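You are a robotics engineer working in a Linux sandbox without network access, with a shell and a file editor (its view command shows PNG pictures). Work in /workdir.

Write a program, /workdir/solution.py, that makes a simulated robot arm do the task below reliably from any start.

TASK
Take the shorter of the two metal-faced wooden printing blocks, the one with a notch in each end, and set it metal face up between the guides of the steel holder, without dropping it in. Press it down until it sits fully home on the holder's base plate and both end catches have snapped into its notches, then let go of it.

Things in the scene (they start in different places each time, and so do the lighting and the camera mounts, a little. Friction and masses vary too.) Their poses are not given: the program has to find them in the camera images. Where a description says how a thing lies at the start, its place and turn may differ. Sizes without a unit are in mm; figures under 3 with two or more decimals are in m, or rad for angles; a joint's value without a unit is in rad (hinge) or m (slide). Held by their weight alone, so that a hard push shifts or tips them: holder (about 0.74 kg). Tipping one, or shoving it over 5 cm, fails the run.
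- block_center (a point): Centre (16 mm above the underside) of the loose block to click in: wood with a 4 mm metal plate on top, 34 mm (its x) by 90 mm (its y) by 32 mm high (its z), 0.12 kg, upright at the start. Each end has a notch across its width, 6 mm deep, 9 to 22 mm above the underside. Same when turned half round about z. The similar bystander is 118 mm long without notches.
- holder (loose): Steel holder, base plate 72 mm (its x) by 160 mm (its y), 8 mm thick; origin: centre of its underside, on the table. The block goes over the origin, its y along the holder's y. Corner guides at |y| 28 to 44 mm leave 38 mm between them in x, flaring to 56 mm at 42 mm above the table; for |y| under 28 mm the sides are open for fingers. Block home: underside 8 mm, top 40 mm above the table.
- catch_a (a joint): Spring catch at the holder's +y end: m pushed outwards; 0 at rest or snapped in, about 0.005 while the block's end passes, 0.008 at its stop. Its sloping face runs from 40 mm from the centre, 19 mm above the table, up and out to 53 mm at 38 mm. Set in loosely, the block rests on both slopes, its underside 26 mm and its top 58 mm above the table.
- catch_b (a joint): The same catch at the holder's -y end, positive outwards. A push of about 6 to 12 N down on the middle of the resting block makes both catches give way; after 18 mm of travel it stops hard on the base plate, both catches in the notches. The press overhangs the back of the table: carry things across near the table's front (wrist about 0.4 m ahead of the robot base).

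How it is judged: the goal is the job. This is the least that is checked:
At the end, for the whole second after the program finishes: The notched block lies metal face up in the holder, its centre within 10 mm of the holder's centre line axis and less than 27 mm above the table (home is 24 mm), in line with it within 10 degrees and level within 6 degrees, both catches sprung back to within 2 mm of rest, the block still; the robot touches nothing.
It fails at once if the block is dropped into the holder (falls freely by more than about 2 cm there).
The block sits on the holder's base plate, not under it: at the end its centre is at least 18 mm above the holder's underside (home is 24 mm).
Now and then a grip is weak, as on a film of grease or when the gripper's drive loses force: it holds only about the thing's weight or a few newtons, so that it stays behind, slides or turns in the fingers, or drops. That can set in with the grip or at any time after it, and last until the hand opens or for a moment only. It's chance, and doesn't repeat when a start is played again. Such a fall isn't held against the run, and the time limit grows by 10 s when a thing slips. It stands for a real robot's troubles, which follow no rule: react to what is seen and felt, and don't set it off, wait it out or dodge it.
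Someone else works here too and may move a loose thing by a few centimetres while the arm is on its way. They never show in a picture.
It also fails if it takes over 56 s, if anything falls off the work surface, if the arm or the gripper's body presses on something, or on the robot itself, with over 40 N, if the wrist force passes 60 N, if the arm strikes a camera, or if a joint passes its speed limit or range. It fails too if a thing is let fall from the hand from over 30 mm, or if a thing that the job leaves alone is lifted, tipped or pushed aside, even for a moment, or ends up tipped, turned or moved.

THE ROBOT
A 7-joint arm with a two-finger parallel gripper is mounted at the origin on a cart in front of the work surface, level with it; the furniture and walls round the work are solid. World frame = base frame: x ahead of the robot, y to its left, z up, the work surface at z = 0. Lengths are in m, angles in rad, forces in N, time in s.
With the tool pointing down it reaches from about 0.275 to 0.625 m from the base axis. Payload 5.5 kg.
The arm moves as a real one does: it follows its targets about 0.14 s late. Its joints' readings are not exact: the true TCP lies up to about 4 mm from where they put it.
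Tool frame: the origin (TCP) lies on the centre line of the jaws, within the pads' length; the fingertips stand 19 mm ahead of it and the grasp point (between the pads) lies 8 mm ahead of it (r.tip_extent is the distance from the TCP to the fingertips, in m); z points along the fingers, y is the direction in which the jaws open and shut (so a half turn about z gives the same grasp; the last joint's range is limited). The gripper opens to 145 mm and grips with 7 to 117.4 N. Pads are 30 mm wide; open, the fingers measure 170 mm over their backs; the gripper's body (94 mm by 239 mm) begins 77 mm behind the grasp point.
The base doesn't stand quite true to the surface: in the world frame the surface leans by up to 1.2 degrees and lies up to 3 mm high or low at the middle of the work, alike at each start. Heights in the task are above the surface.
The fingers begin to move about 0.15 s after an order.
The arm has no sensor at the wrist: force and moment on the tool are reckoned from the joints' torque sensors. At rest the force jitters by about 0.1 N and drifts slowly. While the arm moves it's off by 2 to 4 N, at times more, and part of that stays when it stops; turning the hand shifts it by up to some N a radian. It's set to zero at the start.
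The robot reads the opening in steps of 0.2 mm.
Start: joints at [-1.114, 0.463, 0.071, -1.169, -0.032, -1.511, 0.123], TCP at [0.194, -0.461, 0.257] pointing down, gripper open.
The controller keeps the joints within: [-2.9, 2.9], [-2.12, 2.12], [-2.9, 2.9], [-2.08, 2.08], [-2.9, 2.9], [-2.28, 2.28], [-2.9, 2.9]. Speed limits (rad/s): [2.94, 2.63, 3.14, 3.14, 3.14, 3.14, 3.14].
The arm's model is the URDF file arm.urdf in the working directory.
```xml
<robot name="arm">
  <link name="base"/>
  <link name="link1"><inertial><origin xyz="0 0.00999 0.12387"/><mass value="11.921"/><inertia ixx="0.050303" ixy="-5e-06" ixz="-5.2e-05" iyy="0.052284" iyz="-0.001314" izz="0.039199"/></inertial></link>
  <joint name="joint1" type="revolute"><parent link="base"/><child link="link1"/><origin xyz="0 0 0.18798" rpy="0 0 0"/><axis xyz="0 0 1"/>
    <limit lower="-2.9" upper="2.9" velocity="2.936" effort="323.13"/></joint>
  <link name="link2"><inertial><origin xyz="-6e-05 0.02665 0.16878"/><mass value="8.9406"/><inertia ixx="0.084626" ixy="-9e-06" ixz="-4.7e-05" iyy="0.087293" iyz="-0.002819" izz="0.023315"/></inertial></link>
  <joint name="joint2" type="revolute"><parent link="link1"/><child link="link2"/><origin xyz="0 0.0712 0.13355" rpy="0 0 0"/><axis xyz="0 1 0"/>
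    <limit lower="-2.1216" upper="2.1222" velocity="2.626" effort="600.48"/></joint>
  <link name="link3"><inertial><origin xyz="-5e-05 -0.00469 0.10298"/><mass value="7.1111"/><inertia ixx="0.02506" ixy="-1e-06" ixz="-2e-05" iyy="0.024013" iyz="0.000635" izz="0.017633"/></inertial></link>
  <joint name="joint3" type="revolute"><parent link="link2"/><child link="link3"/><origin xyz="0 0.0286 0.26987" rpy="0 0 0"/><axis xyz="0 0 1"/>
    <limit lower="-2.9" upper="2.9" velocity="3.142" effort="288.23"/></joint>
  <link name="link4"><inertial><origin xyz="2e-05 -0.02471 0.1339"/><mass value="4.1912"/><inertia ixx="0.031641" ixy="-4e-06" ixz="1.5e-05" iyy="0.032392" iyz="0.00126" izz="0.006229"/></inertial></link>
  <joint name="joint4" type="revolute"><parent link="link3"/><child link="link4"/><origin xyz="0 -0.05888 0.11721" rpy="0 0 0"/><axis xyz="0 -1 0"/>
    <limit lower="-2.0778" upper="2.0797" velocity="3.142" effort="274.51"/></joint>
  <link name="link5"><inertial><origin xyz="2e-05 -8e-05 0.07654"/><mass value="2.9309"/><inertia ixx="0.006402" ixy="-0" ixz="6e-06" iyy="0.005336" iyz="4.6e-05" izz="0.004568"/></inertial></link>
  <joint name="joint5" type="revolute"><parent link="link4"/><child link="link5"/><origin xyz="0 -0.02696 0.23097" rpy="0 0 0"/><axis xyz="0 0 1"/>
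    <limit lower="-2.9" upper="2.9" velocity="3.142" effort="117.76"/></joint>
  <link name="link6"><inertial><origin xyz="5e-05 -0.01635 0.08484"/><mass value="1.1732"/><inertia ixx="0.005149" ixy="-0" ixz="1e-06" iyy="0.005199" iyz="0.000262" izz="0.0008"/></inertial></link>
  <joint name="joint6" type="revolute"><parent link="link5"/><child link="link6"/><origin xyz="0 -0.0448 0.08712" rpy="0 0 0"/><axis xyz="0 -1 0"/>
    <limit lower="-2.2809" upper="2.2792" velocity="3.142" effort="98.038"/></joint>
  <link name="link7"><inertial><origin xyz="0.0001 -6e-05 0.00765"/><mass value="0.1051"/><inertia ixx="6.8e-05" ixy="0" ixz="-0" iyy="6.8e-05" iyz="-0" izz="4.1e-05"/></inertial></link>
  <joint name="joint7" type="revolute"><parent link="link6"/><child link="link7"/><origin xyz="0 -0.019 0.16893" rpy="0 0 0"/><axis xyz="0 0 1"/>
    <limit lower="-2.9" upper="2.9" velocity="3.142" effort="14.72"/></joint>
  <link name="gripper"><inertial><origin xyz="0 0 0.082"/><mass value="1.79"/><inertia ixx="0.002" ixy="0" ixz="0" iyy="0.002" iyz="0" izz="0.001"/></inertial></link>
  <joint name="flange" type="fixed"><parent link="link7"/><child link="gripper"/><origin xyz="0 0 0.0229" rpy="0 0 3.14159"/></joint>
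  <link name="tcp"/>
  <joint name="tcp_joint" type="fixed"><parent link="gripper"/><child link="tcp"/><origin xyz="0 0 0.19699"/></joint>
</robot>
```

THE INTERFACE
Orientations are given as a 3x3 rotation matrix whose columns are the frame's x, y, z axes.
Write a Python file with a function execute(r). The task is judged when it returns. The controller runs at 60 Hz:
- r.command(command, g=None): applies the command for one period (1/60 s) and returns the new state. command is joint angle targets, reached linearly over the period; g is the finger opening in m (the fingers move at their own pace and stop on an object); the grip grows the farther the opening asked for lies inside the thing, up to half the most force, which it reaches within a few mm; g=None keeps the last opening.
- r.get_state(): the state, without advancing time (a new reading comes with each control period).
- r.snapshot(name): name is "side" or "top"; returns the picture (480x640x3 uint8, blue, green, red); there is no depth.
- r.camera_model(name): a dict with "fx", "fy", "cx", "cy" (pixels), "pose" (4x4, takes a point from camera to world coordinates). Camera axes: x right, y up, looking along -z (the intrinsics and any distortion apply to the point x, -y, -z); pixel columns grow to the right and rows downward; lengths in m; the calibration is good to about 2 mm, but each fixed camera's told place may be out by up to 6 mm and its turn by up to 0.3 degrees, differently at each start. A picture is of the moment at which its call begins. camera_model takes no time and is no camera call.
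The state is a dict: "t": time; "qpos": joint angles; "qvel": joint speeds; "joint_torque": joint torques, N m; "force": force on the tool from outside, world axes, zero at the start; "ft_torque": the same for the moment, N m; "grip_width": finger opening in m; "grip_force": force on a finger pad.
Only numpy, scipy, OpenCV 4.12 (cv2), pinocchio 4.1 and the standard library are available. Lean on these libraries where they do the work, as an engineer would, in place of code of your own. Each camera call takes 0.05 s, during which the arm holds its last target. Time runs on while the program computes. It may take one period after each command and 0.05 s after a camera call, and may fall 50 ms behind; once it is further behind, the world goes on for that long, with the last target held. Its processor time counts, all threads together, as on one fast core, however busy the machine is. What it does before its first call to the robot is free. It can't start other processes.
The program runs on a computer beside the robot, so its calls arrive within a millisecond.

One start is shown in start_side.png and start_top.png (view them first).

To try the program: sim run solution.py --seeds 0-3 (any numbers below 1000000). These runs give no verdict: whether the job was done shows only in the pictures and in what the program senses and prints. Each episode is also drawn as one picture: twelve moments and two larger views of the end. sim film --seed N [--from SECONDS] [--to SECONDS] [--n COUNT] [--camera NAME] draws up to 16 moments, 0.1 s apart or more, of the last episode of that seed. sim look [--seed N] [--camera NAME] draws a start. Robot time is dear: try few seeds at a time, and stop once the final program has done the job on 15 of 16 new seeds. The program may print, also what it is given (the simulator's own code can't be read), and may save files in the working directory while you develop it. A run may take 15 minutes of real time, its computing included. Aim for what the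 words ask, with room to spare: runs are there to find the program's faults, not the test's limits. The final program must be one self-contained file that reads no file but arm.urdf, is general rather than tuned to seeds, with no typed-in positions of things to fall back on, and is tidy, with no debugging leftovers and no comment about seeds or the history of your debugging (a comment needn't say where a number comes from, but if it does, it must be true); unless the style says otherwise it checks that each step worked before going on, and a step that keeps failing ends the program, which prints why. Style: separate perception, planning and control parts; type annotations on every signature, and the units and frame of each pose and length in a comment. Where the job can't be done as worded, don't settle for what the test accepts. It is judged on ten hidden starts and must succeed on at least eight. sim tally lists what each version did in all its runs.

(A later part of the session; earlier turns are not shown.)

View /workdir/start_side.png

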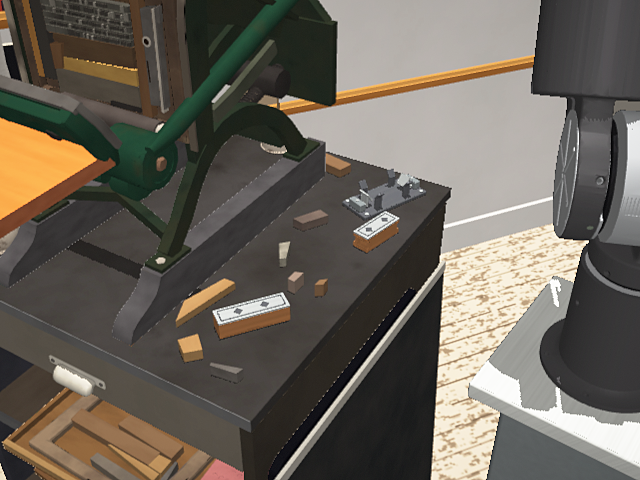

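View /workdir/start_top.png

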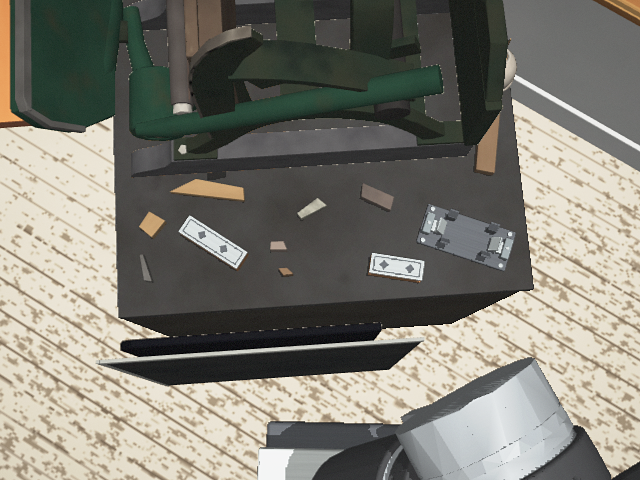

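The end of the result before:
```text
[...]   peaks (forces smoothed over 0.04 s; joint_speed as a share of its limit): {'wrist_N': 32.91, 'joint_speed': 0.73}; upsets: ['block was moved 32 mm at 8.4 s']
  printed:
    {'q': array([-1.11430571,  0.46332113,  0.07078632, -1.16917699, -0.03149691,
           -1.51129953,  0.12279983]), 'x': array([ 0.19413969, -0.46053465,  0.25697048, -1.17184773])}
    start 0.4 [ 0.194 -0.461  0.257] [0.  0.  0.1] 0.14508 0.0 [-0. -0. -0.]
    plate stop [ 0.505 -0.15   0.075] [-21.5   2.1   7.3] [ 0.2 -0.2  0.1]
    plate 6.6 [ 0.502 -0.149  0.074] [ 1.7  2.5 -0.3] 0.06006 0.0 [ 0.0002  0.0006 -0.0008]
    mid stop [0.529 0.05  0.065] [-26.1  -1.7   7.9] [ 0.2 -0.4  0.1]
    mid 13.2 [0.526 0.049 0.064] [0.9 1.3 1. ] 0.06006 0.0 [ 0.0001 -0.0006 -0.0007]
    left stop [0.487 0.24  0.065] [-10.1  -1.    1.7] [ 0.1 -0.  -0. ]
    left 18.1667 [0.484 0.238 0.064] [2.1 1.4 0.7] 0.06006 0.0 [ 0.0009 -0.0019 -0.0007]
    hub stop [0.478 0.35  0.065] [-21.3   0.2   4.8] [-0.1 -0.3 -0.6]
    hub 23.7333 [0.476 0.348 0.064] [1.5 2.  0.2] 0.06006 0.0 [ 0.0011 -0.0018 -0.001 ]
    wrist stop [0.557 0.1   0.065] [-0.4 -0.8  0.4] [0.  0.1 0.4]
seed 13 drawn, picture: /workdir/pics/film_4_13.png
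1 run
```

```bash
cd /workdir; cat > solution.py <<'E'
"""Pick up the notched printing block and click it into the steel holder.

Lengths are in m, angles in rad, forces in N and times in s. A pose is a 4x4 matrix that
takes points from a thing's frame to its parent's, the world unless a comment says otherwise.
  world   the robot's base frame, as the joint readings and arm.urdf give it
  table   the world frame, tilted and raised a little so that z = 0 is the work surface
  tool    origin at the TCP, z along the fingers, y the direction in which the jaws move
  block   origin at the centre of the metal face, y along the block, z out of the face
  holder  origin at the centre of the underside, y along the holder, z up
"""
from __future__ import annotations

from collections.abc import Callable, Iterator, Sequence
from dataclasses import dataclass, replace
from itertools import permutations, product
from typing import Any

import cv2
import numpy as np
import pinocchio as pin
from scipy import ndimage, optimize
from scipy.spatial.distance import cdist

Array = np.ndarray
Pose = np.ndarray    # 4x4, translation in m
Box = np.ndarray     # 2x3: lowest and highest corner in m, aligned with the axes of its frame


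class Setback(Exception):
    """A step did not work; the job looks at the scene again and goes on from there."""


# ------------------------------------------------------------------------------ geometry

def pose(shift: Sequence[float] = (0, 0, 0), turn: Sequence[float] = (0, 0, 0)) -> Pose:
    """Pose from a translation (m) and a rotation vector (rad)."""
    matrix = np.eye(4)
    matrix[:3, :3] = pin.exp3(np.array(turn, float))
    matrix[:3, 3] = shift
    return matrix


def apply(frame: Pose, points: Array) -> Array:
    """Points (m) given in `frame`, expressed in its parent."""
    return points @ frame[:3, :3].T + frame[:3, 3]


def relative(frame: Pose, other: Pose) -> Pose:
    """`other` expressed in `frame`; both have the same parent."""
    return np.linalg.solve(frame, other)


def placed(frame: Pose, x: float | None = None, y: float | None = None,
           z: float | None = None) -> Pose:
    """`frame` with the given coordinates (m, in its parent) replaced."""
    moved = frame.copy()
    moved[:3, 3] = [old if new is None else new for old, new in zip(frame[:3, 3], (x, y, z))]
    return moved


def raised(frame: Pose, height: float) -> Pose:
    """`frame` moved by `height` (m) along its parent's z."""
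    return placed(frame, z=frame[2, 3] + height)


def yaw_of(frame: Pose) -> float:
    """Turn (rad) about the parent's z."""
    return float(np.arctan2(frame[1, 0], frame[0, 0]))


def tilt_of(frame: Pose) -> float:
    """Angle (rad) between the frame's z and its parent's."""
    return float(np.arccos(np.clip(frame[2, 2], -1, 1)))


def skew_of(frame: Pose) -> float:
    """Size of the yaw (rad) of a thing that is the same when turned half round."""
    return abs((yaw_of(frame) + np.pi / 2) % np.pi - np.pi / 2)


def box(x: Sequence[float], y: Sequence[float], z: Sequence[float]) -> Box:
    """Box from its range (m) along each axis."""
    return np.sort(np.array([x, y, z], float).T, axis=0)


def box_points(solid: Box, step: float = 1.0) -> Array:
    """Grid of points (m) through a box, at most `step` (m) apart; by default its corners."""
    axes = [np.linspace(a, b, int(np.ceil((b - a) / step)) + 1) for a, b in solid.T]
    return np.stack(np.meshgrid(*axes), -1).reshape(-1, 3)


def tube_points(start: Sequence[float], end: Sequence[float], radius: float) -> Array:
    """Points (m) on the wall of a cylinder round the line from `start` to `end`."""
    across = np.linalg.svd(np.subtract([end], start))[2][1:]
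    angles = np.linspace(0, 2 * np.pi, 16, endpoint=False)
    ring = radius * np.c_[np.cos(angles), np.sin(angles)] @ across
    return (np.linspace(start, end, 9)[:, None] + ring).reshape(-1, 3)


def gap(points: Array, solids: Sequence[Box]) -> float:
    """Least distance (m) from the points to the boxes, all in one frame; 0 inside a box."""
    return min(np.linalg.norm(points - np.clip(points, *solid), axis=1).min(initial=1.0)
               for solid in solids)


# ------------------------------------------------------------- shapes of things and robot

BLOCK_SIZE = np.array([0.034, 0.090, 0.032])                     # m, block frame
BLOCK_HEIGHT = BLOCK_SIZE[2]
BLOCK_SOLID = box((-0.017, 0.017), (-0.045, 0.045), (-BLOCK_HEIGHT, 0))    # m, block frame
BYSTANDER_LENGTH = 0.118                                         # m
HOME_TOP, RESTING_TOP = 0.040, 0.058     # m, holder z of the metal face: home, and loosely in
HOLDER_SOLIDS = [                        # m, holder frame: plate, guides, catches with mounts
    box((-0.036, 0.036), (-0.080, 0.080), (0, 0.008)),
    *(box((0.019 * i, 0.031 * i), (0.028 * j, 0.044 * j), (0, 0.042))
      for i, j in product((-1, 1), repeat=2)),
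    *(box((-0.017, 0.017), (0.040 * j, 0.078 * j), (0, 0.038)) for j in (-1, 1))]

# The fixed furniture, measured in the camera pictures and by feeling for the press.
TABLE_TOP = box((0.392, 0.640), (-0.240, 0.440), (-1, 1))        # m, furniture frame
FURNITURE = pose(turn=(0, 0, 0.09))                              # furniture frame in the world
PRESS_SOLIDS = [                                                 # m, furniture frame
    box((0.641, 1), (-0.245, 0.40), (0, 1)),                     # feet and frame
    box((0.628, 1), (-0.120, 0.40), (0.23, 1)),                  # knob and rollers
    box((0.606, 1), (-0.228, -0.190), (0.19, 1)),                # back plate
    box((0.599, 1), (-0.138, 0.40), (0.30, 1)),                  # lever
    box((0.612, 1), (0.205, 0.40), (0.22, 1)),                   # hub of the lever
    box((0.592, 1), (0.310, 0.80), (0.28, 1))]                   # feed board

TIP = 0.019                  # m, tool z of the fingertips
GRASP_POINT = 0.008          # m, tool z of the point between the pads
PAD_WIDTH = 0.030            # m, along tool x
PAD_LENGTH = 0.031           # m, along tool z, ending at the fingertips
FINGER_THICKNESS = 0.0125    # m, along tool y
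SHUT = 0.002                 # m, opening used for touching and pressing
HAND_BODY = box((-0.058, 0.036), (-0.120, 0.120), (-0.200, -0.069))        # m, tool frame
HAND_OUTLINE = [             # m, tool frame: housing and the bracket on it, as a camera sees them
    box((-0.036, 0.036), (-0.120, 0.120), (-0.200, -0.078)),
    box((-0.060, -0.030), (-0.015, 0.015), (-0.120, -0.062))]
WRIST_TUBES = [              # m, frame of joint 6: its housing, and the link down to the hand
    tube_points((0, -0.035, 0), (0, 0.137, 0), 0.053),
    tube_points((0, -0.019, 0), (0, -0.019, 0.19), 0.042)]


def finger_solids(opening: float) -> list[Box]:
    """Both fingers (m, tool frame) at an opening (m): a slim tip under a wider shank."""
    inner, half = opening / 2, PAD_WIDTH / 2
    return [box((-half, half), (side * inner, side * (inner + thickness)), z)
            for side in (-1, 1)
            for thickness, z in ((FINGER_THICKNESS, (-0.008, TIP)), (0.021, (-0.080, -0.008)))]


# ---------------------------------------------------------------------------- perception

@dataclass(frozen=True)
class Camera:
    focal: Array     # pixels
    centre: Array    # pixels
    frame: Pose      # camera in the world: x right, y up, looking along -z

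    def project(self, points: Array) -> Array:
        """Pixels (column, row) of world points (m)."""
        local = (points - self.frame[:3, 3]) @ self.frame[:3, :3]
        return self.centre + self.focal * local[..., :2] * (-1, 1) / local[..., 2:]

    def lift(self, pixels: Array, plane: Pose, height: float) -> Array:
        """Points (m, frame `plane`) at z = `height` (m) that the pixels look at."""
        frame = relative(plane, self.frame)
        rays = np.c_[(pixels - self.centre) / self.focal * (1, -1), -np.ones(len(pixels))]
        rays = rays @ frame[:3, :3].T
        return frame[:3, 3] + rays * (height - frame[2, 3]) / rays[:, 2:]


def band_pass(image: Array, fine: float, coarse: float) -> Array:
    """Detail between two scales (pixels), clipped so that no single edge dominates."""
    detail = cv2.GaussianBlur(image, (0, 0), fine) - cv2.GaussianBlur(image, (0, 0), coarse)
    return np.clip(detail, -0.25, 0.25)


def sample(image: Array, pixels: Array) -> Array:
    """Values of a one-channel image at pixels (column, row)."""
    return ndimage.map_coordinates(image, [pixels[..., 1], pixels[..., 0]], order=1)


def paint_hull(mask: Array, pixels: Array) -> None:
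    """Clear the convex hull of the pixels in `mask`, with a margin of about two pixels."""
    hull = cv2.convexHull(np.round(pixels).astype(np.int32))
    cv2.fillConvexPoly(mask, hull, 0)
    cv2.polylines(mask, [hull], True, 0, 3)


class View:
    """One picture, and which parts of it the robot leaves open."""

    def __init__(self, name: str, image: Array, hidden: Sequence[Array]) -> None:
        """`hidden`: for each convex thing in the way, the pixels of its corners."""
        self.name = name
        self.image = image.astype(np.float32)
        # Wood is dark in blue, and in the logarithm a shadow leaves contrast as it is.
        self.texture = band_pass(np.log(self.image[..., 0] + 8), 0.6, 2.0)
        self.open = np.ones(image.shape[:2], np.float32)
        for pixels in hidden:
            paint_hull(self.open, pixels)


@dataclass(frozen=True)
class Pattern:
    """The look of a flat part of a thing."""
    points: Array    # m, the thing's frame
    texture: Array   # what View.texture shows at those points
    marks: Array     # m, the thing's frame: spots that propose poses
    polarity: int    # +1 if the marks are bright, -1 if dark


def make_pattern(look: Callable[[Array, Array], tuple[Array, Array]], marks: Array,
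                 polarity: int) -> Pattern:
    """`look` maps |x|, |y| (m, the thing's frame) to log brightness and where that is known."""
    step = 0.00025
    x, y = np.meshgrid(np.arange(-220, 221) * step, np.arange(-400, 401) * step)
    brightness, known = look(abs(x), abs(y))
    texture = band_pass(brightness.astype(np.float32), 0.0011 / step, 0.0033 / step)
    keep = np.zeros_like(known)
    keep[::5, ::5] = known[::5, ::5]
    points = np.c_[x[keep], y[keep], np.full(keep.sum(), marks[0, 2])]
    return Pattern(points, texture[keep], marks, polarity)


def block_pattern(length: float) -> Pattern:
    """A bright face, `length` (m) long, with a dark frame line and two dark diamonds."""
    def look(x: Array, y: Array) -> tuple[Array, Array]:
        inset = np.minimum(BLOCK_SIZE[0] / 2 - x, length / 2 - y)
        line = abs(np.minimum(inset, length / 2 - y - 0.0005) - 0.0045) < 0.0006
        diamond = x + abs(y - 0.022) < 0.007
        return -1.0 * (inset < 0) - 0.7 * (line | diamond), inset > -0.003
    return make_pattern(look, np.array([[0, -0.022, 0], [0, 0.022, 0]]), -1)


def holder_pattern() -> Pattern:
    """The four corners of the base plate, each with a bright screw head."""
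    def look(x: Array, y: Array) -> tuple[Array, Array]:
        from_screw = np.hypot(x - 0.029, y - 0.070)
        outside = (x > 0.036) | (y > 0.080)
        return 0.7 * (from_screw < 0.00375) - 0.35 * outside, from_screw < 0.009
    marks = np.array([(x, y, 0.0095) for x in (-0.029, 0.029) for y in (-0.070, 0.070)])
    return make_pattern(look, marks, +1)


BLOCK, BYSTANDER = block_pattern(BLOCK_SIZE[1]), block_pattern(BYSTANDER_LENGTH)
HOLDER = holder_pattern()
GOOD_MATCH = 0.5             # correlation from which a pattern counts as seen
PLANAR, FREE = (0, 1, 5), (0, 1, 2, 3, 4, 5)     # shifts along, then turns about, x, y, z


class Calibration:
    """Where the cameras and the table stand in the world, fitted to all clues so far."""

    # Expected size of the corrections: shift (m) and turn (rad) of each camera, then the
    # table's height (m) and lean (rad).
    SPREAD = np.array(2 * (3 * [0.004] + 3 * [0.003]) + [0.003, 0.012, 0.012])
    MIDDLE = np.array([0.48, 0.05, 0.0])     # m, world: the table leans about this point

    def __init__(self, told: dict[str, Camera]) -> None:
        self.told = told
        self.clues: list[Callable[[], Array]] = []    # each gives misfits in standard errors
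        self.correction = np.zeros(len(self.SPREAD))
        self.misfit(self.correction)

    def misfit(self, correction: Array) -> Array:
        """Adopt a correction (in units of SPREAD) and return the misfit of every clue."""
        values = correction * self.SPREAD
        self.cameras = {name: replace(camera, frame=camera.frame @ pose(v[:3], v[3:]))
                        for (name, camera), v in zip(self.told.items(), values[:12].reshape(2, 6))}
        self.table = (pose(self.MIDDLE + (0, 0, values[12]), (*values[13:], 0))
                      @ pose(-self.MIDDLE))                        # table frame in the world
        return np.concatenate([correction, *(clue() for clue in self.clues)])

    def add(self, clue: Callable[[], Array]) -> None:
        self.clues.append(clue)
        self.correction = optimize.least_squares(self.misfit, self.correction, method="lm",
                                                 ftol=1e-4).x
        self.misfit(self.correction)

    def add_landmarks(self, top: Array, side: Array, height: float) -> None:
        """Both cameras see, at these pixels, the same points at `height` (m, table z)."""
        def clue() -> Array:
            apart = (self.cameras["top"].lift(top, self.table, height)
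                     - self.cameras["side"].lift(side, self.table, height))
            return apart[:, :2].ravel() / 0.001
        self.add(clue)

    def add_known_point(self, point: Array, pixel: Array) -> None:
        """The side camera sees `point` (m, world) at `pixel`."""
        def clue() -> Array:
            return (self.cameras["side"].project(point) - pixel) / 0.3
        self.add(clue)

    def add_touch(self, point: Array, height: float) -> None:
        """`point` (m, world) is at `height` (m, table z)."""
        def clue() -> Array:
            return (apply(np.linalg.inv(self.table), point)[2:] - height) / 0.0003
        self.add(clue)


@dataclass(frozen=True)
class Scene:
    views: tuple[View, View]     # top, side
    block: Pose
    holder: Pose
    on_table: bool               # the block stands upright on the work surface

    def in_holder(self) -> bool:
        """The block lies between the guides, on or between the catches."""
        block = relative(self.holder, self.block)
        return bool(abs(block[0, 3]) < 0.008 and abs(block[1, 3]) < 0.012 and skew_of(block) < 0.17
                    and block[2, 3] < RESTING_TOP + 0.005 and tilt_of(block) < 0.35)

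    def is_home(self) -> bool:
        """The block lies flat on the base plate, midway between the catches."""
        block = relative(self.holder, self.block)
        end_height = block[2, 3] + abs(block[2, 1]) * BLOCK_SIZE[1] / 2
        return bool(self.in_holder() and end_height < HOME_TOP + 0.003 and abs(block[1, 3]) < 0.003)


class Vision:
    """Finds the things by correlating their patterns with the pictures."""

    def __init__(self, calibration: Calibration) -> None:
        self.calibration = calibration

    def pixels(self, view: View, frame: Pose, points: Array) -> Array:
        """Pixels of points (m) given in `frame`."""
        return self.calibration.cameras[view.name].project(apply(frame, points))

    def upright(self, frame: Pose, height: float) -> Pose:
        """`frame` made level with the table, its origin at `height` (m, table z)."""
        local = relative(self.calibration.table, frame)
        return self.calibration.table @ pose((*local[:2, 3], height), (0, 0, yaw_of(local)))

    def visible(self, view: View, pattern: Pattern, frame: Pose) -> float:
        """Share of the pattern that the robot does not hide."""
        return float(sample(view.open, self.pixels(view, frame, pattern.points)).mean())

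    def scores(self, view: View, pattern: Pattern, frames: Sequence[Pose]) -> Array:
        """Correlation of the picture with the pattern at each pose."""
        pixels = np.array([self.pixels(view, frame, pattern.points[::3]) for frame in frames])
        weight = sample(view.open, pixels)
        seen, expected = weight * sample(view.texture, pixels), weight * pattern.texture[::3]
        norm = np.linalg.norm(seen, axis=1) * np.linalg.norm(expected, axis=1)
        return (seen * expected).sum(axis=1) / (norm + 0.02)

    def refine(self, views: Sequence[View], pattern: Pattern, frame: Pose,
               axes: Sequence[int] = PLANAR) -> tuple[Pose, float]:
        """Best pose near `frame`, moved only in its own `axes`, and its worst correlation."""
        weights = [sample(view.open, self.pixels(view, frame, pattern.points)) for view in views]

        def moved(values: Array) -> Pose:
            twist = np.zeros(6)
            twist[list(axes)] = values
            return frame @ pose(0.001 * twist[:3], 0.03 * twist[3:])

        def unit(values: Array) -> Array:
            return values / (np.linalg.norm(values) + 1e-6)

        def misfit(values: Array) -> Array:
            guess = moved(values)
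            return np.concatenate([0.01 * values] + [
                unit(weight * sample(view.texture, self.pixels(view, guess, pattern.points)))
                - unit(weight * pattern.texture) for view, weight in zip(views, weights)])

        best = moved(optimize.least_squares(misfit, np.zeros(len(axes)), ftol=1e-4, max_nfev=15).x)
        return best, min(self.scores(view, pattern, [best])[0] for view in views)

    def track(self, view: View, pattern: Pattern, frame: Pose,
              reach: float = 0.006) -> tuple[Pose, float]:
        """Best pose within `reach` (m) of `frame` in its own plane, and its correlation."""
        steps = np.arange(-reach, reach + 1e-6, 0.002)
        guesses = [frame @ pose((x, y, 0)) for x, y in product(steps, steps)]
        return self.refine([view], pattern, guesses[self.scores(view, pattern, guesses).argmax()])

    def proposals(self, view: View, pattern: Pattern, height: float) -> Iterator[Pose]:
        """Level poses at `height` (m, table z) that put two marks on spots in the picture."""
        table = self.calibration.table
        spots = cv2.GaussianBlur(pattern.polarity * view.texture, (0, 0), 1.2) * view.open
        rows, columns = np.nonzero((spots == cv2.dilate(spots, np.ones((5, 5)))) & (spots > 0.07))
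        found = self.calibration.cameras[view.name].lift(np.c_[columns, rows], table,
                                                         height + pattern.marks[0, 2])
        inside = np.flatnonzero(over_table(found, 0.02))
        found = found[inside[np.argsort(-spots[rows, columns][inside])[:80]], :2]
        apart = np.triu(cdist(found, found))
        first = pattern.marks[0, :2]
        for other in pattern.marks[1:, :2]:
            for a, b in permutations((first, other)) if len(pattern.marks) > 2 else [(first, other)]:
                for i, j in np.argwhere(abs(apart - np.linalg.norm(b - a)) < 0.005):
                    yaw = np.arctan2(*(found[j] - found[i])[::-1]) - np.arctan2(*(b - a)[::-1])
                    yield (table @ pose((*(found[i] + found[j]) / 2, height), (0, 0, yaw))
                           @ pose((*-(a + b) / 2, 0)))

    def find(self, view: View, pattern: Pattern, height: float, name: str) -> Pose:
        """Level pose at `height` (m, table z) of a thing anywhere on the table."""
        guesses = list(self.proposals(view, pattern, height))
        order = np.argsort(-self.scores(view, pattern, guesses))[:5] if guesses else []
        fits = [self.refine([view], pattern, guesses[i]) for i in order]
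        if pattern is BLOCK:
            fits = [(frame, score) for frame, score in fits
                    if score > self.scores(view, BYSTANDER, [frame])[0]]
        scores = [score for _, score in fits]
        if max(scores, default=0) < GOOD_MATCH:
            raise Setback(f"the {name} is not to be seen face up")
        return fits[np.argmax(scores)][0]

    def align_cameras(self, top: View, side: View) -> None:
        """Make the cameras agree on the block and the holder, both standing on the table."""
        for pattern, height, name in ((BLOCK, BLOCK_HEIGHT, "block"), (HOLDER, 0.0, "holder")):
            from_top = self.find(top, pattern, height, name)
            reach = 0.008 if self.calibration.clues else 0.026
            from_side, score = self.track(side, pattern, from_top, reach)
            if score > GOOD_MATCH:
                self.calibration.add_landmarks(self.pixels(top, from_top, pattern.marks),
                                               self.pixels(side, from_side, pattern.marks),
                                               height + pattern.marks[0, 2])

    def survey(self, top: View, side: View) -> Scene:
        """Find the holder, and the block at whatever height and slant it lies."""
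        table = self.calibration.table
        holder = self.find(top, HOLDER, 0.0, "holder")
        flat = self.find(top, BLOCK, BLOCK_HEIGHT, "notched block")
        pixel = self.pixels(top, flat, np.zeros((1, 3)))
        guesses = [placed(flat, *apply(table, self.calibration.cameras["top"].lift(pixel, table, z)[0]))
                   @ pose(turn=(pitch, 0, 0))
                   for z in np.arange(0.028, 0.082, 0.002) for pitch in np.arange(-5, 6) * 0.08]
        guess = guesses[self.scores(side, BLOCK, guesses).argmax()]
        block, score = self.refine((top, side), BLOCK, guess, FREE)
        if score < GOOD_MATCH:
            raise Setback("the cameras do not agree on where the block is")
        local = relative(table, block)
        on_table = abs(local[2, 3] - BLOCK_HEIGHT) < 0.004 and tilt_of(local) < 0.1
        return self.updated(Scene((top, side), block, holder, bool(on_table)))

    def updated(self, scene: Scene) -> Scene:
        """The scene fitted to its pictures again, with the calibration as it is now."""
        top = scene.views[0]
        holder, _ = self.track(top, HOLDER, self.upright(scene.holder, 0.0), 0.012)
        block = scene.block
        if scene.on_table:
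            block, _ = self.track(top, BLOCK, self.upright(block, BLOCK_HEIGHT), 0.012)
            block, _ = self.refine(scene.views, BLOCK, block)
        return replace(scene, block=block, holder=holder)

    def obstacles(self, scene: Scene) -> Array:
        """Points (m, world) that fill all things on the table except the notched block."""
        top, table = scene.views[0], self.calibration.table
        camera = self.calibration.cameras["top"]
        rows, columns = np.indices(top.open.shape)
        spots = camera.lift(np.c_[columns.ravel(), rows.ravel()], table, 0.025)
        region = over_table(spots, 0.0).reshape(top.open.shape) * top.open
        paint_hull(region, self.pixels(top, scene.block, box_points(BLOCK_SOLID)))
        for solid in HOLDER_SOLIDS:
            paint_hull(region, self.pixels(top, scene.holder, box_points(solid)))
        colour = np.log(cv2.GaussianBlur(top.image, (0, 0), 0.6) + 8)
        grey, warmth = colour.mean(axis=2), colour[..., 2] - colour[..., 0]
        window = np.ones((27, 27), np.uint8)
        brighter = cv2.morphologyEx(grey, cv2.MORPH_TOPHAT, window)
        lit = np.percentile(grey[region > 0], 65)
        # Lit table between two shadows is also brighter than what is round it.
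        things = (((brighter > 0.22) & (abs(grey - lit) > 0.16))
                  | (warmth - np.median(warmth[region > 0]) > 0.14)) & (region > 0)
        things = cv2.morphologyEx(things.astype(np.uint8), cv2.MORPH_OPEN, np.ones((2, 2)))
        tops = spots[things.ravel() > 0]
        loose = np.concatenate([tops * (1, 1, 0) + (0, 0, z) for z in (0.012, 0.022, 0.032)])
        steel = np.concatenate([box_points(solid, 0.005) for solid in HOLDER_SOLIDS])
        return np.concatenate([apply(table, loose), apply(scene.holder, steel)])

    def sight_pad(self, view: View, tool: Pose, opening: float) -> None:
        """Calibrate on the red pad that faces the side camera; `opening` in m."""
        camera = self.calibration.cameras[view.name]
        side = -np.sign(relative(tool, camera.frame)[1, 3])
        centre = np.array([0, side * opening / 2, TIP - PAD_LENGTH / 2])     # m, tool frame
        step = 0.0002
        x, z = np.meshgrid(*2 * [np.arange(-225, 226) * step])
        grid = centre + np.stack([x, 0 * x, z], -1)
        blue, green, red = cv2.split(view.image)
        redness = np.maximum(red - green - 1.5 * np.maximum(green - blue, 0), 0)
        patch = sample(redness, self.pixels(view, tool, grid))
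        pad = ((abs(x) < PAD_WIDTH / 2) & (abs(z) < PAD_LENGTH / 2)).astype(np.float32)
        border = 125
        match = cv2.matchTemplate(patch, pad[border:-border, border:-border], cv2.TM_CCOEFF_NORMED)
        _, score, _, (column, row) = cv2.minMaxLoc(match)
        if score < 0.75:
            raise Setback("the side camera does not see the finger pad")
        seen = centre + step * np.array([column - border, 0, row - border])
        self.calibration.add_known_point(apply(tool, centre), self.pixels(view, tool, seen))


def over_table(points: Array, margin: float) -> Array:
    """Which points (m, world) lie over the free part of the table, grown by `margin` (m)."""
    local = apply(np.linalg.inv(FURNITURE), points)
    return np.all((local > TABLE_TOP[0] - margin) & (local < TABLE_TOP[1] + margin), axis=1)


# ------------------------------------------------------------------------------ planning

DOWN = pose(turn=(np.pi, 0, 0))      # a tool that points down, its x along the parent's x
LANES = (0.45, 0.47, 0.43, 0.49)     # m, world x along which the hand may cross the table
TRAVEL_HEIGHT = 0.085                # m, world z of the TCP with an empty hand
LOOKOUT = (0.38, -0.34, 0.12)        # m, world: a TCP position that leaves both views open
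CARRY_TOP = 0.086                    # m, table z of the metal face while the block is carried
HOVER = 0.012                        # m, from the fingertips down to the metal face
PRESS_MARGIN = 0.005                 # m, least distance between the robot and the press


class Kinematics:
    """The arm's model. Joint 3 stays where it is, which makes the solutions unique."""

    def __init__(self) -> None:
        self.model = pin.buildModelFromUrdf("arm.urdf")
        self.data = self.model.createData()
        self.tcp = self.model.getFrameId("tcp")
        self.limits = self.model.upperPositionLimit - 0.05
        self.moving = [0, 1, 3, 4, 5, 6]
        self.hand = box_points(HAND_BODY, 0.02)

    def tool(self, q: Array) -> Pose:
        pin.framesForwardKinematics(self.model, self.data, q)
        return self.data.oMf[self.tcp].homogeneous

    def solve(self, goal: Pose, seed: Array) -> Array | None:
        """Joint angles near `seed` that put the tool at `goal`, if within the limits."""
        q = seed.copy()
        for _ in range(30):
            now = self.tool(q)
            error = np.r_[goal[:3, 3] - now[:3, 3], pin.log3(goal[:3, :3] @ now[:3, :3].T)]
            if abs(error).max() < 1e-5:
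                return q if np.all(abs(q) < self.limits) else None
            jacobian = pin.computeFrameJacobian(self.model, self.data, q, self.tcp,
                                                pin.LOCAL_WORLD_ALIGNED)
            step = np.linalg.solve(jacobian[:, self.moving], error)
            q[self.moving] += step / max(1.0, abs(step).max() / 0.5)
        return None

    def wrist_parts(self, q: Array) -> list[Array]:
        """Points (m, world) on the wrist's housing and link, and on the forearm."""
        self.tool(q)
        elbow, wrist = self.data.oMi[4].homogeneous, self.data.oMi[6].homogeneous
        return [*(apply(wrist, tube) for tube in WRIST_TUBES),
                tube_points(apply(elbow, np.array([0, -0.027, 0])),
                            apply(wrist, np.array([0, 0.045, 0])), 0.065)]

    def press_gap(self, q: Array) -> float:
        """Distance (m) from the hand and the wrist to the press."""
        hand = apply(self.tool(q), self.hand)
        wrist = self.data.oMi[6].homogeneous
        points = np.concatenate([hand, *(apply(wrist, tube) for tube in WRIST_TUBES)])
        points = apply(FURNITURE.T, points)
        return gap(points[points[:, 0] > 0.53], PRESS_SOLIDS)


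@dataclass(frozen=True)
class Grasp:
    by_ends: bool    # the jaws close along the block, not across it
    lean: float      # rad, about the jaws' axis
    yaw: float       # rad, tool x about the block's z

    @property
    def width(self) -> float:
        """Size (m) of the block between the jaws."""
        return BLOCK_SIZE[1] if self.by_ends else BLOCK_SIZE[0]

    @property
    def turn(self) -> Pose:
        """The tool's orientation in the block frame."""
        return pose(turn=(0, 0, self.yaw)) @ DOWN @ pose(turn=(0, self.lean, 0))

    @property
    def holding(self) -> Pose:
        """Tool in the block frame. An end grip is shallow, to stay above the catches."""
        depth = 0.001 if self.by_ends else 0.007
        return pose((0, 0, -depth)) @ self.turn @ pose((0, 0, -GRASP_POINT))

    @property
    def tip(self) -> Array:
        """Middle (m, tool frame) of the fingertips' lowest edge, or of their flat."""
        return np.array([-np.sign(self.lean) * PAD_WIDTH / 2, 0, TIP])

    @property
    def touching(self) -> Pose:
        """Tool in the block frame, its shut fingertips on the middle of the metal face."""
        return self.turn @ pose(-self.tip)


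GRASPS = [Grasp(by_ends, lean, yaw + by_ends * np.pi / 2)
          for by_ends, leans in ((False, (0, 0.12, 0.24, 0.36, 0.48)), (True, (0, 0.12, 0.24)))
          for lean in sorted({*leans, *(-value for value in leans)}) for yaw in (0, np.pi)]


class Planner:
    """Chooses grasps and paths that keep clear of the press and of the things on the table."""

    def __init__(self, kinematics: Kinematics, start: Array) -> None:
        self.kinematics = kinematics
        # Joint angles (rad) over the middle of the work, from which single poses are solved.
        self.middle = np.array([0.1, 0.6, start[2], -1.5, 0.0, -1.05, 0.0])

    def path(self, start: Array, goals: Sequence[Pose]) -> Array | None:
        """Joint angles along straight lines through the tool poses, if reachable and free."""
        path = [start]
        for goal in goals:
            begin = self.kinematics.tool(path[-1])
            shift, turn = goal[:3, 3] - begin[:3, 3], pin.log3(goal[:3, :3] @ begin[:3, :3].T)
            count = int(max(np.linalg.norm(shift) / 0.015, np.linalg.norm(turn) / 0.12)) + 1
            for share in np.arange(1, count + 1) / count:
                between = placed(pose(turn=share * turn) @ begin, *(begin[:3, 3] + share * shift))
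                q = self.kinematics.solve(between, path[-1])
                if q is None or self.kinematics.press_gap(q) < PRESS_MARGIN:
                    return None
                path.append(q)
        return np.array(path)

    def crossing(self, start: Array, goal: Pose) -> Array | None:
        """A path to `goal` that travels and turns the hand near the table's front."""
        begin = self.kinematics.tool(start)
        height = max(min(begin[2, 3], TRAVEL_HEIGHT + 0.03), goal[2, 3])
        for lane in LANES:
            # Turning in two halves lets the hand go the long way round if joint 7 needs that.
            end = self.kinematics.solve(placed(goal, x=lane), self.middle)
            if end is None:
                continue
            first = placed(begin, x=min(lane, begin[0, 3] + 0.03), z=max(height, begin[2, 3]))
            last = placed(goal, x=min(lane, goal[0, 3] + 0.03), z=height)
            half = placed(self.kinematics.tool((start + end) / 2), *(first + last)[:3, 3] / 2)
            middle = [half] if abs(end[6] - start[6]) > 2.0 else []
            path = self.path(start, [first, *middle, last, placed(goal, z=height), goal])
            if path is not None:
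                return path
        return None

    def room(self, goals: Sequence[Pose]) -> float:
        """Least distance (m) to the press at these tool poses; 0 if one is out of reach."""
        q, least = self.middle, 1.0
        for goal in goals:
            q = self.kinematics.solve(goal, q)
            if q is None:
                return 0.0
            least = min(least, self.kinematics.press_gap(q))
        return least

    def opening(self, grasp: Grasp, block: Pose, obstacles: Array) -> tuple[float, float]:
        """The opening (m) that leaves the fingers most room, and that room (m)."""
        tool = block @ grasp.holding
        near = obstacles[np.linalg.norm(obstacles - tool[:3, 3], axis=1) < 0.11]
        points = apply(np.linalg.inv(tool), near)
        options = [(min(play, gap(points, finger_solids(grasp.width + 2 * play))), play)
                   for play in np.arange(0.003, 0.0101, 0.001)]
        room, play = max(options)
        return grasp.width + 2 * play, room

    def seats(self, grasp: Grasp, holder: Pose) -> list[tuple[float, Pose]]:
        """Both ways round in the holder: distance to the press (m), and the block's home pose."""
        homes = [holder @ pose((0, 0, HOME_TOP), (0, 0, yaw)) for yaw in (0, np.pi)]
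        return [(self.room([raised(home @ grasp.holding, lift) for lift in (CARRY_TOP - HOME_TOP, 0)]),
                 home) for home in homes]

    def delivery(self, start: Array, grasp: Grasp, holder: Pose) -> tuple[Pose, Array] | None:
        """The block's home pose, and the path that carries the held block to above it."""
        tool = self.kinematics.tool(start)
        options = []
        for room, home in self.seats(grasp, holder):
            turn = abs(yaw_of(home @ grasp.holding @ np.linalg.inv(tool)))
            if room > PRESS_MARGIN:
                options.append((min(room, 0.02) - 0.002 * turn, len(options), home))
        for _, _, home in sorted(options, reverse=True):
            path = self.crossing(start, raised(home @ grasp.holding, CARRY_TOP - HOME_TOP))
            if path is not None:
                return home, path
        return None

    def choose_grasp(self, start: Array, scene: Scene, obstacles: Array) -> Grasp:
        """The grasp with most room for fingers, hand and wrist at both ends of the job."""
        options = []
        for grasp in GRASPS:
            tool = scene.block @ grasp.holding
            press_room = min(self.room([raised(tool, CARRY_TOP - BLOCK_HEIGHT), tool]),
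                             max(room for room, _ in self.seats(grasp, scene.holder)))
            if press_room < PRESS_MARGIN:
                continue
            _, finger_room = self.opening(grasp, scene.block, obstacles)
            merit = (min(press_room / 0.025, 1) + 2 * min(finger_room / 0.007, 1)
                     - 0.4 * abs(grasp.lean) - 0.45 * grasp.by_ends)
            if finger_room > 0.001:
                options.append((merit, len(options), grasp))
        for _, _, grasp in sorted(options, reverse=True):
            tool = scene.block @ grasp.holding
            approach = self.crossing(start, raised(tool, CARRY_TOP - BLOCK_HEIGHT))
            if approach is not None and self.delivery(approach[-1], grasp, scene.holder):
                return grasp
        raise Setback("no grasp leaves room for the hand at both the block and the holder")

    def choose_push(self, start: Array, home: Pose) -> Grasp:
        """How to hold the shut hand for pressing on the block; `home` is its home pose."""
        options = []
        for grasp in GRASPS:
            tool = home @ grasp.touching
            if grasp.by_ends:    # a leaning hand then touches along the block's centre line
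                room = self.room([raised(tool, RESTING_TOP - HOME_TOP + HOVER), tool])
                turn = abs(yaw_of(tool @ np.linalg.inv(self.kinematics.tool(start))))
                options.append((min(room, 0.025) - 0.01 * abs(grasp.lean) - 0.001 * turn,
                                len(options), grasp))
        return max(options)[2]


def pad_station(camera: Camera, y: float, yaw: float) -> Pose:
    """Tool pose at world `y` (m), turned least from `yaw` (rad), that shows the camera a pad."""
    point = np.array([LANES[0], y, TRAVEL_HEIGHT])
    towards = camera.frame[:3, 3] - point
    slant = np.arctan2(towards[1], towards[0]) + np.pi / 4
    slant += np.round((yaw - slant) / (np.pi / 2)) * np.pi / 2
    return pose(point, (0, 0, slant)) @ DOWN


# ------------------------------------------------------------------------------- control

RATE = 60                    # control periods a second
JOINT_SPEED = 1.6            # rad/s
TRAVEL_SPEED, CARRY_SPEED, LIFT_SPEED = 0.45, 0.25, 0.10             # m/s
GUARDED_SPEED, PUSH_SPEED, CREEP_SPEED = 0.020, 0.012, 0.006         # m/s
CONTACT_FORCE = 7.0          # N, above the force reading's error in slow motion
SEATING_FORCE = 22.0         # N, well above what the catches take


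class Arm:
    """Runs joint paths and the gripper, and watches the force."""

    def __init__(self, robot: Any, kinematics: Kinematics) -> None:
        self.robot = robot
        self.kinematics = kinematics
        self.state = robot.get_state()
        self.target = np.array(self.state["qpos"])

    @property
    def tool(self) -> Pose:
        """The tool's measured pose."""
        return self.kinematics.tool(np.array(self.state["qpos"]))

    @property
    def opening(self) -> float:
        """The measured opening (m)."""
        return float(self.state["grip_width"])

    def step(self, target: Array, opening: float | None = None) -> None:
        self.target = target
        self.state = self.robot.command(target, opening)

    def wait(self, duration: float) -> Array:
        """Hold still for `duration` (s); returns the force (N, world) at the end."""
        forces = []
        for _ in range(round(duration * RATE)):
            self.step(self.target)
            forces.append(self.state["force"])
        return np.mean(forces[-4:], axis=0)

    def set_opening(self, opening: float) -> None:
        """Order an opening (m); the fingers move while the arm goes on."""
        self.step(self.target, opening)

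    def grip(self, opening: float) -> None:
        """Order an opening (m) and wait until the fingers have stopped."""
        self.set_opening(opening)
        self.wait(0.25)
        for _ in range(20):
            before = self.opening
            self.wait(0.1)
            if abs(self.opening - before) < 0.0003:
                break

    def timed(self, path: Array, speed: float, ramp: float) -> Array:
        """One target a period along `path` at `speed` (m/s), with ramps of `ramp` (s)."""
        points = np.array([self.kinematics.tool(q)[:3, 3] for q in path])
        durations = np.maximum(np.linalg.norm(np.diff(points, axis=0), axis=1) / speed,
                               abs(np.diff(path, axis=0)).max(axis=1) / JOINT_SPEED)
        times = np.r_[0, np.cumsum(durations + 1e-6)]
        ticks = np.arange(-ramp / 2, times[-1] + ramp / 2 + 1 / RATE, 1 / RATE)
        targets = np.array([np.interp(ticks, times, joint) for joint in path.T]).T
        window = np.hanning(2 * int(ramp * RATE / 2) + 1)
        return ndimage.convolve1d(targets, window / window.sum(), axis=0, mode="nearest")

    def follow(self, path: Array, speed: float, least_opening: float = -1.0) -> None:
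        """Run a path at `speed` (m/s); brake if the fingers close below `least_opening` (m)."""
        targets = self.timed(path, speed, 0.45)
        for index, target in enumerate(targets):
            self.step(target)
            if self.opening < least_opening:
                ahead = index + np.cumsum(np.linspace(1, 0, 20))
                for row in np.array([np.interp(ahead, range(len(targets)), j) for j in targets.T]).T:
                    self.step(row)
                raise Setback("the block slipped out of the fingers")

    def feel(self, path: Array, speed: float, rest: Array, limit: float) -> Pose | None:
        """Run a path at `speed` (m/s) until the force differs from `rest` by `limit` (N).

        Returns the tool's pose at that moment, or None if the path ended without it.
        """
        targets = self.timed(path, speed, 0.1)
        for target in [*targets, *[targets[-1]] * 8]:
            self.step(target)
            if np.linalg.norm(self.state["force"] - rest) > limit:
                contact = self.tool
                self.step(np.array(self.state["qpos"]))      # give up the lead of the target
                return contact
        return None


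# ------------------------------------------------------------------------------- the job

class Job:
    """Looks at the scene, does the step that it calls for, and looks again."""

    ROUNDS = 7

    def __init__(self, robot: Any, kinematics: Kinematics) -> None:
        self.robot = robot
        self.kinematics = kinematics
        self.arm = Arm(robot, kinematics)
        self.planner = Planner(kinematics, self.arm.target)
        models = {name: robot.camera_model(name) for name in ("top", "side")}
        self.calibration = Calibration({
            name: Camera(np.array([m["fx"], m["fy"]]), np.array([m["cx"], m["cy"]]),
                         np.array(m["pose"])) for name, m in models.items()})
        self.vision = Vision(self.calibration)
        self.pads_sighted = False
        self.height_felt = False

    def run(self) -> None:
        reason = ""
        for _ in range(self.ROUNDS):
            try:
                scene = self.survey()
                if scene.is_home():
                    print("The block is home in the holder.")
                    return
                if scene.in_holder():
                    self.push_home(scene)
                else:
                    grasp = self.pick(scene)
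                    self.deliver(self.vision.updated(scene), grasp)
                reason = "the block is still not home"
            except Setback as setback:
                reason = str(setback)
                print(f"Setback at {self.arm.state['t']:.1f} s: {reason}.")
            self.withdraw()
        print(f"Giving up after {self.ROUNDS} rounds: {reason}.")

    def look(self, name: str, held: Pose | None = None) -> View:
        """A picture; `held` is the pose of a carried block that is to count as in the way."""
        tool = self.arm.tool
        parts = [apply(tool, box_points(solid))
                 for solid in HAND_OUTLINE + finger_solids(self.arm.opening)]
        parts += self.kinematics.wrist_parts(np.array(self.arm.state["qpos"]))
        if held is not None:
            parts.append(apply(held, box_points(BLOCK_SOLID)))
        camera = self.calibration.cameras[name]
        return View(name, self.robot.snapshot(name), [camera.project(part) for part in parts])

    def survey(self) -> Scene:
        top, side = self.look("top"), self.look("side")
        if not self.calibration.clues:
            self.vision.align_cameras(top, side)
        return self.vision.survey(top, side)

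    def line(self, goal: Pose) -> Array:
        """The straight path to a tool pose."""
        path = self.planner.path(self.arm.target, [goal])
        if path is None:
            raise Setback("the hand has no room for a straight move")
        return path

    def cross(self, goal: Pose, speed: float = TRAVEL_SPEED, least_opening: float = -1.0) -> None:
        """Go to a tool pose by way of the table's front."""
        path = self.planner.crossing(self.arm.target, goal)
        if path is None:
            raise Setback("the hand has no free way across the table")
        self.arm.follow(path, speed, least_opening)

    def withdraw(self) -> None:
        """Rise clear of everything and go where the cameras see past the arm."""
        tool = self.kinematics.tool(self.arm.target)
        if tool[1, 3] < LOOKOUT[1] + 0.01:
            return
        if tool[2, 3] < TRAVEL_HEIGHT:
            self.arm.follow(self.line(placed(tool, z=TRAVEL_HEIGHT + 0.005)), LIFT_SPEED)
        self.cross(pose(LOOKOUT, (0, 0, yaw_of(tool))) @ DOWN)
        self.arm.wait(0.15)

    def sight_pads(self, scene: Scene) -> None:
        """Tie the cameras to the arm, once near the holder and once near the block."""
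        self.arm.set_opening(0.06)
        for thing in (scene.holder, scene.block):
            self.cross(pad_station(self.calibration.cameras["side"], thing[1, 3],
                                   yaw_of(self.arm.tool)))
            self.arm.wait(0.3)
            self.vision.sight_pad(self.look("side"), self.arm.tool, self.arm.opening)
        self.pads_sighted = True

    def still_there(self, pattern: Pattern, frame: Pose, held: Pose | None = None) -> bool:
        """Whether the side camera sees the pattern at `frame`, or has too little view to tell."""
        view = self.look("side", held)
        if self.vision.visible(view, pattern, frame) < 0.2:
            return True
        seen, score = self.vision.track(view, pattern, frame)
        offset = relative(frame, seen)
        return bool(score > GOOD_MATCH and np.linalg.norm(offset[:3, 3]) < 0.004
                    and skew_of(offset) < 0.07)

    def feel_height(self, block: Pose, grasp: Grasp) -> None:
        """Touch the metal face from just above it, which fixes the table's height."""
        rest = self.arm.wait(0.1)
        path = self.line(raised(block @ grasp.touching, -0.009))
        contact = self.arm.feel(path, PUSH_SPEED, rest, CONTACT_FORCE)
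        if contact is None:
            raise Setback("the fingertips did not meet the block")
        self.arm.follow(self.line(raised(contact, 0.008)), LIFT_SPEED)
        self.calibration.add_touch(apply(contact, grasp.tip), BLOCK_HEIGHT)
        self.height_felt = True

    def pick(self, scene: Scene) -> Grasp:
        """Close the fingers on the block."""
        if not self.pads_sighted:
            self.sight_pads(scene)
            scene = self.vision.updated(scene)
        grasp = self.planner.choose_grasp(self.arm.target, scene, self.vision.obstacles(scene))
        if not self.height_felt:
            self.arm.set_opening(SHUT)
            self.cross(raised(scene.block @ grasp.touching, HOVER))
            self.arm.wait(0.2)
            if not self.still_there(BLOCK, scene.block):
                raise Setback("the block has been moved")
            self.feel_height(scene.block, grasp)
            scene = self.vision.updated(scene)

        opening, _ = self.planner.opening(grasp, scene.block, self.vision.obstacles(scene))
        tool = scene.block @ grasp.holding
        above = placed(tool, z=(scene.block @ grasp.touching)[2, 3] + HOVER / 2)
        self.arm.set_opening(opening)
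        if np.linalg.norm(above[:3, 3] - self.arm.tool[:3, 3]) > 0.04:
            self.cross(placed(above, z=max(TRAVEL_HEIGHT, above[2, 3] + 0.02)))
        self.arm.follow(self.line(above), LIFT_SPEED)
        self.arm.grip(opening)
        if not self.still_there(BLOCK, scene.block):
            raise Setback("the block has been moved")
        if self.arm.feel(self.line(tool), GUARDED_SPEED, self.arm.wait(0.1), CONTACT_FORCE) is not None:
            raise Setback("a finger met something beside the block")
        self.arm.grip(grasp.width - 0.012)
        if abs(self.arm.opening - grasp.width) > 0.003:
            self.arm.grip(opening)
            raise Setback("the fingers did not close on the block")
        return grasp

    def held_block(self, grasp: Grasp) -> Pose:
        """The block's pose if it sits in the fingers as it was taken."""
        return self.arm.tool @ np.linalg.inv(grasp.holding)

    def check_held(self, grasp: Grasp) -> None:
        self.arm.wait(0.3)
        if not self.still_there(BLOCK, self.held_block(grasp)):
            raise Setback("the block has shifted in the fingers")

    def deliver(self, scene: Scene, grasp: Grasp) -> None:
        """Take the gripped block into the holder; if that fails, set it back on its old place."""
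        least = grasp.width - 0.005
        taken = self.kinematics.tool(self.arm.target)
        lifted = raised(taken, max(CARRY_TOP - scene.block[2, 3] + scene.holder[2, 3], 0.025))
        try:
            self.arm.follow(self.line(lifted), LIFT_SPEED, least)
            self.check_held(grasp)
            self.insert(self.carry(scene.holder, grasp, least), grasp)
        except Setback:
            if self.arm.opening > least:
                self.set_back(taken, lifted, least)
            raise
        finally:
            if self.arm.opening > least:
                self.arm.grip(grasp.width + 0.010)

    def carry(self, holder: Pose, grasp: Grasp, least_opening: float) -> Pose:
        """Bring the block above the holder, wherever that now is; returns its home pose."""
        for _ in range(3):
            plan = self.planner.delivery(self.arm.target, grasp, holder)
            if plan is None:
                raise Setback("this grasp has no room at the holder")
            home, path = plan
            self.arm.follow(path, CARRY_SPEED, least_opening)
            self.check_held(grasp)
            if self.still_there(HOLDER, holder, self.held_block(grasp)):
                return home
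            tool = self.arm.tool
            wrist_aside = max(0.39 * tool[1, 2], 0.0)     # m, by which a lean puts the wrist to -y
            self.cross(placed(tool, x=LANES[0], y=tool[1, 3] + 0.22 + wrist_aside),
                       CARRY_SPEED, least_opening)
            self.arm.wait(0.2)
            before, holder = holder, self.vision.find(self.look("top"), HOLDER, 0.0, "holder")
            if np.linalg.norm(holder[:3, 3] - before[:3, 3]) < 0.002:
                self.arm.follow(self.planner.crossing(self.arm.target, tool), CARRY_SPEED, least_opening)
                return home
        raise Setback("the holder keeps moving")

    def set_back(self, taken: Pose, lifted: Pose, least_opening: float) -> None:
        """Lower the block until it touches down; the tool poses are those of its pick."""
        tool = self.kinematics.tool(self.arm.target)
        self.arm.follow(self.line(placed(tool, z=max(tool[2, 3], lifted[2, 3]))), LIFT_SPEED,
                        least_opening)
        if np.linalg.norm(tool[:2, 3] - lifted[:2, 3]) > 0.01:
            self.cross(lifted, CARRY_SPEED, least_opening)
        self.arm.feel(self.line(taken), GUARDED_SPEED, self.arm.wait(0.3), CONTACT_FORCE)

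    def seat(self, tool_home: Pose, rest: Array) -> Pose | None:
        """Push down to a hard stop near the tool pose `tool_home`; returns where it came."""
        stop = self.arm.feel(self.line(raised(tool_home, 0.004)), PUSH_SPEED, rest, SEATING_FORCE)
        if stop is None:
            stop = self.arm.feel(self.line(raised(tool_home, -0.005)), CREEP_SPEED, rest,
                                 SEATING_FORCE)
        return stop

    def insert(self, home: Pose, grasp: Grasp) -> None:
        """Lower the block onto the catches, and press it home if the grasp allows that."""
        tool_home = home @ grasp.holding
        resting = raised(tool_home, RESTING_TOP - HOME_TOP)
        rest = self.arm.wait(0.1)
        contact = self.arm.feel(self.line(raised(resting, -0.002)), GUARDED_SPEED, rest, CONTACT_FORCE)
        if contact is not None and contact[2, 3] > resting[2, 3] + 0.012:
            raise Setback("the block met the top of the holder")
        if not grasp.by_ends:
            self.seat(tool_home, rest)

    def push_home(self, scene: Scene) -> None:
        """Press on the middle of the loosely set block with shut fingertips."""
        home = scene.holder @ pose((0, 0, HOME_TOP))
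        grasp = self.planner.choose_push(self.arm.target, home)
        tool_home = home @ grasp.touching
        self.arm.set_opening(SHUT)
        self.cross(raised(tool_home, RESTING_TOP - HOME_TOP + HOVER))
        rest = self.arm.wait(0.3)
        if not self.still_there(BLOCK, scene.block):
            raise Setback("the holder has been moved")
        stop = self.seat(tool_home, rest)
        if stop is None or stop[2, 3] > tool_home[2, 3] + 0.005:
            raise Setback("the push did not end on the base plate")


def execute(r: Any) -> None:
    cv2.setNumThreads(1)
    try:
        Job(r, Kinematics()).run()
    except Setback as setback:
        print(f"Stopping: {setback}.")
E
cat > off.py <<'E'
import pickle,cv2,numpy as np,time
import solution as S
from solution import *
np.set_printoptions(suppress=True,precision=4,linewidth=160)
class R:
    def __init__(s,c,sh): s.c=c;s.sh=sh
    def get_state(s): return s.sh[1]
    def camera_model(s,n): return s.c[n]
    def snapshot(s,n): return s.sh[3][n]
def P(T): return np.r_[T[:3,3],np.degrees([yaw_of(T),tilt_of(T)])]
if __name__=='__main__':
  for f in('p1','p2'):
    c,sh,log=pickle.load(open(f'data/{f}.pkl','rb'));D={s[0]:s for s in sh}
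    r=R(c,sh[0]);j=Job(r,Kinematics());t=time.process_time()
    sc=j.survey();print('survey',time.process_time()-t,P(sc.block),P(sc.holder),sc.on_table,j.calibration.misfit(j.calibration.correction))
    cam=j.calibration.cameras['top']
    if f=='p1':
        print(apply(FURNITURE.T,cam.lift(np.array([(541,270),(122,317),(105,112),(512,75),(126,174),(468,137)]),np.eye(4),0)))
        for n in('b','hover'):
            r.sh=D[n];j.arm.state=D[n][1];t=time.process_time();j.vision.sight_pad(j.look('side'),j.arm.tool,j.arm.opening);sc=j.vision.updated(sc)
            print(n,time.process_time()-t,P(sc.block),P(sc.holder),j.calibration.misfit(j.calibration.correction))
        ims=[]
        for n in('b','hover','down','closed','lift','over'):
            r.sh=D[n];j.arm.state=D[n][1];v=j.look('side')
            for p,T in((BLOCK,sc.block),(HOLDER,sc.holder)):
                a,s=j.vision.track(v,p,T);print(n,j.vision.visible(v,p,T),s,P(relative(T,a)))
            ims.append(cv2.resize((v.image*(.6+.4*v.open[...,None]))[50:330,180:460],None,fx=2,fy=2))
        cv2.imwrite('z.png',np.vstack([np.hstack(ims[:3]),np.hstack(ims[3:])]))
    else:
        for s,x,T in log[::1]:
            if any(abs(s['t']-(q[1]['t']-.5))<.009 for q in sh[1:]) or s is log[-1][0]: print('contact',T[:3,3],j.kinematics.press_gap(j.kinematics.solve(pose((-.02,0,0))@T,s['qpos'])))
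    t=time.process_time();o=j.vision.obstacles(sc);print('obs',time.process_time()-t,len(o));t=time.process_time()
    print(j.planner.choose_grasp(j.arm.target,sc,o),time.process_time()-t)
E
OMP_NUM_THREADS=1 python3 off.py
```

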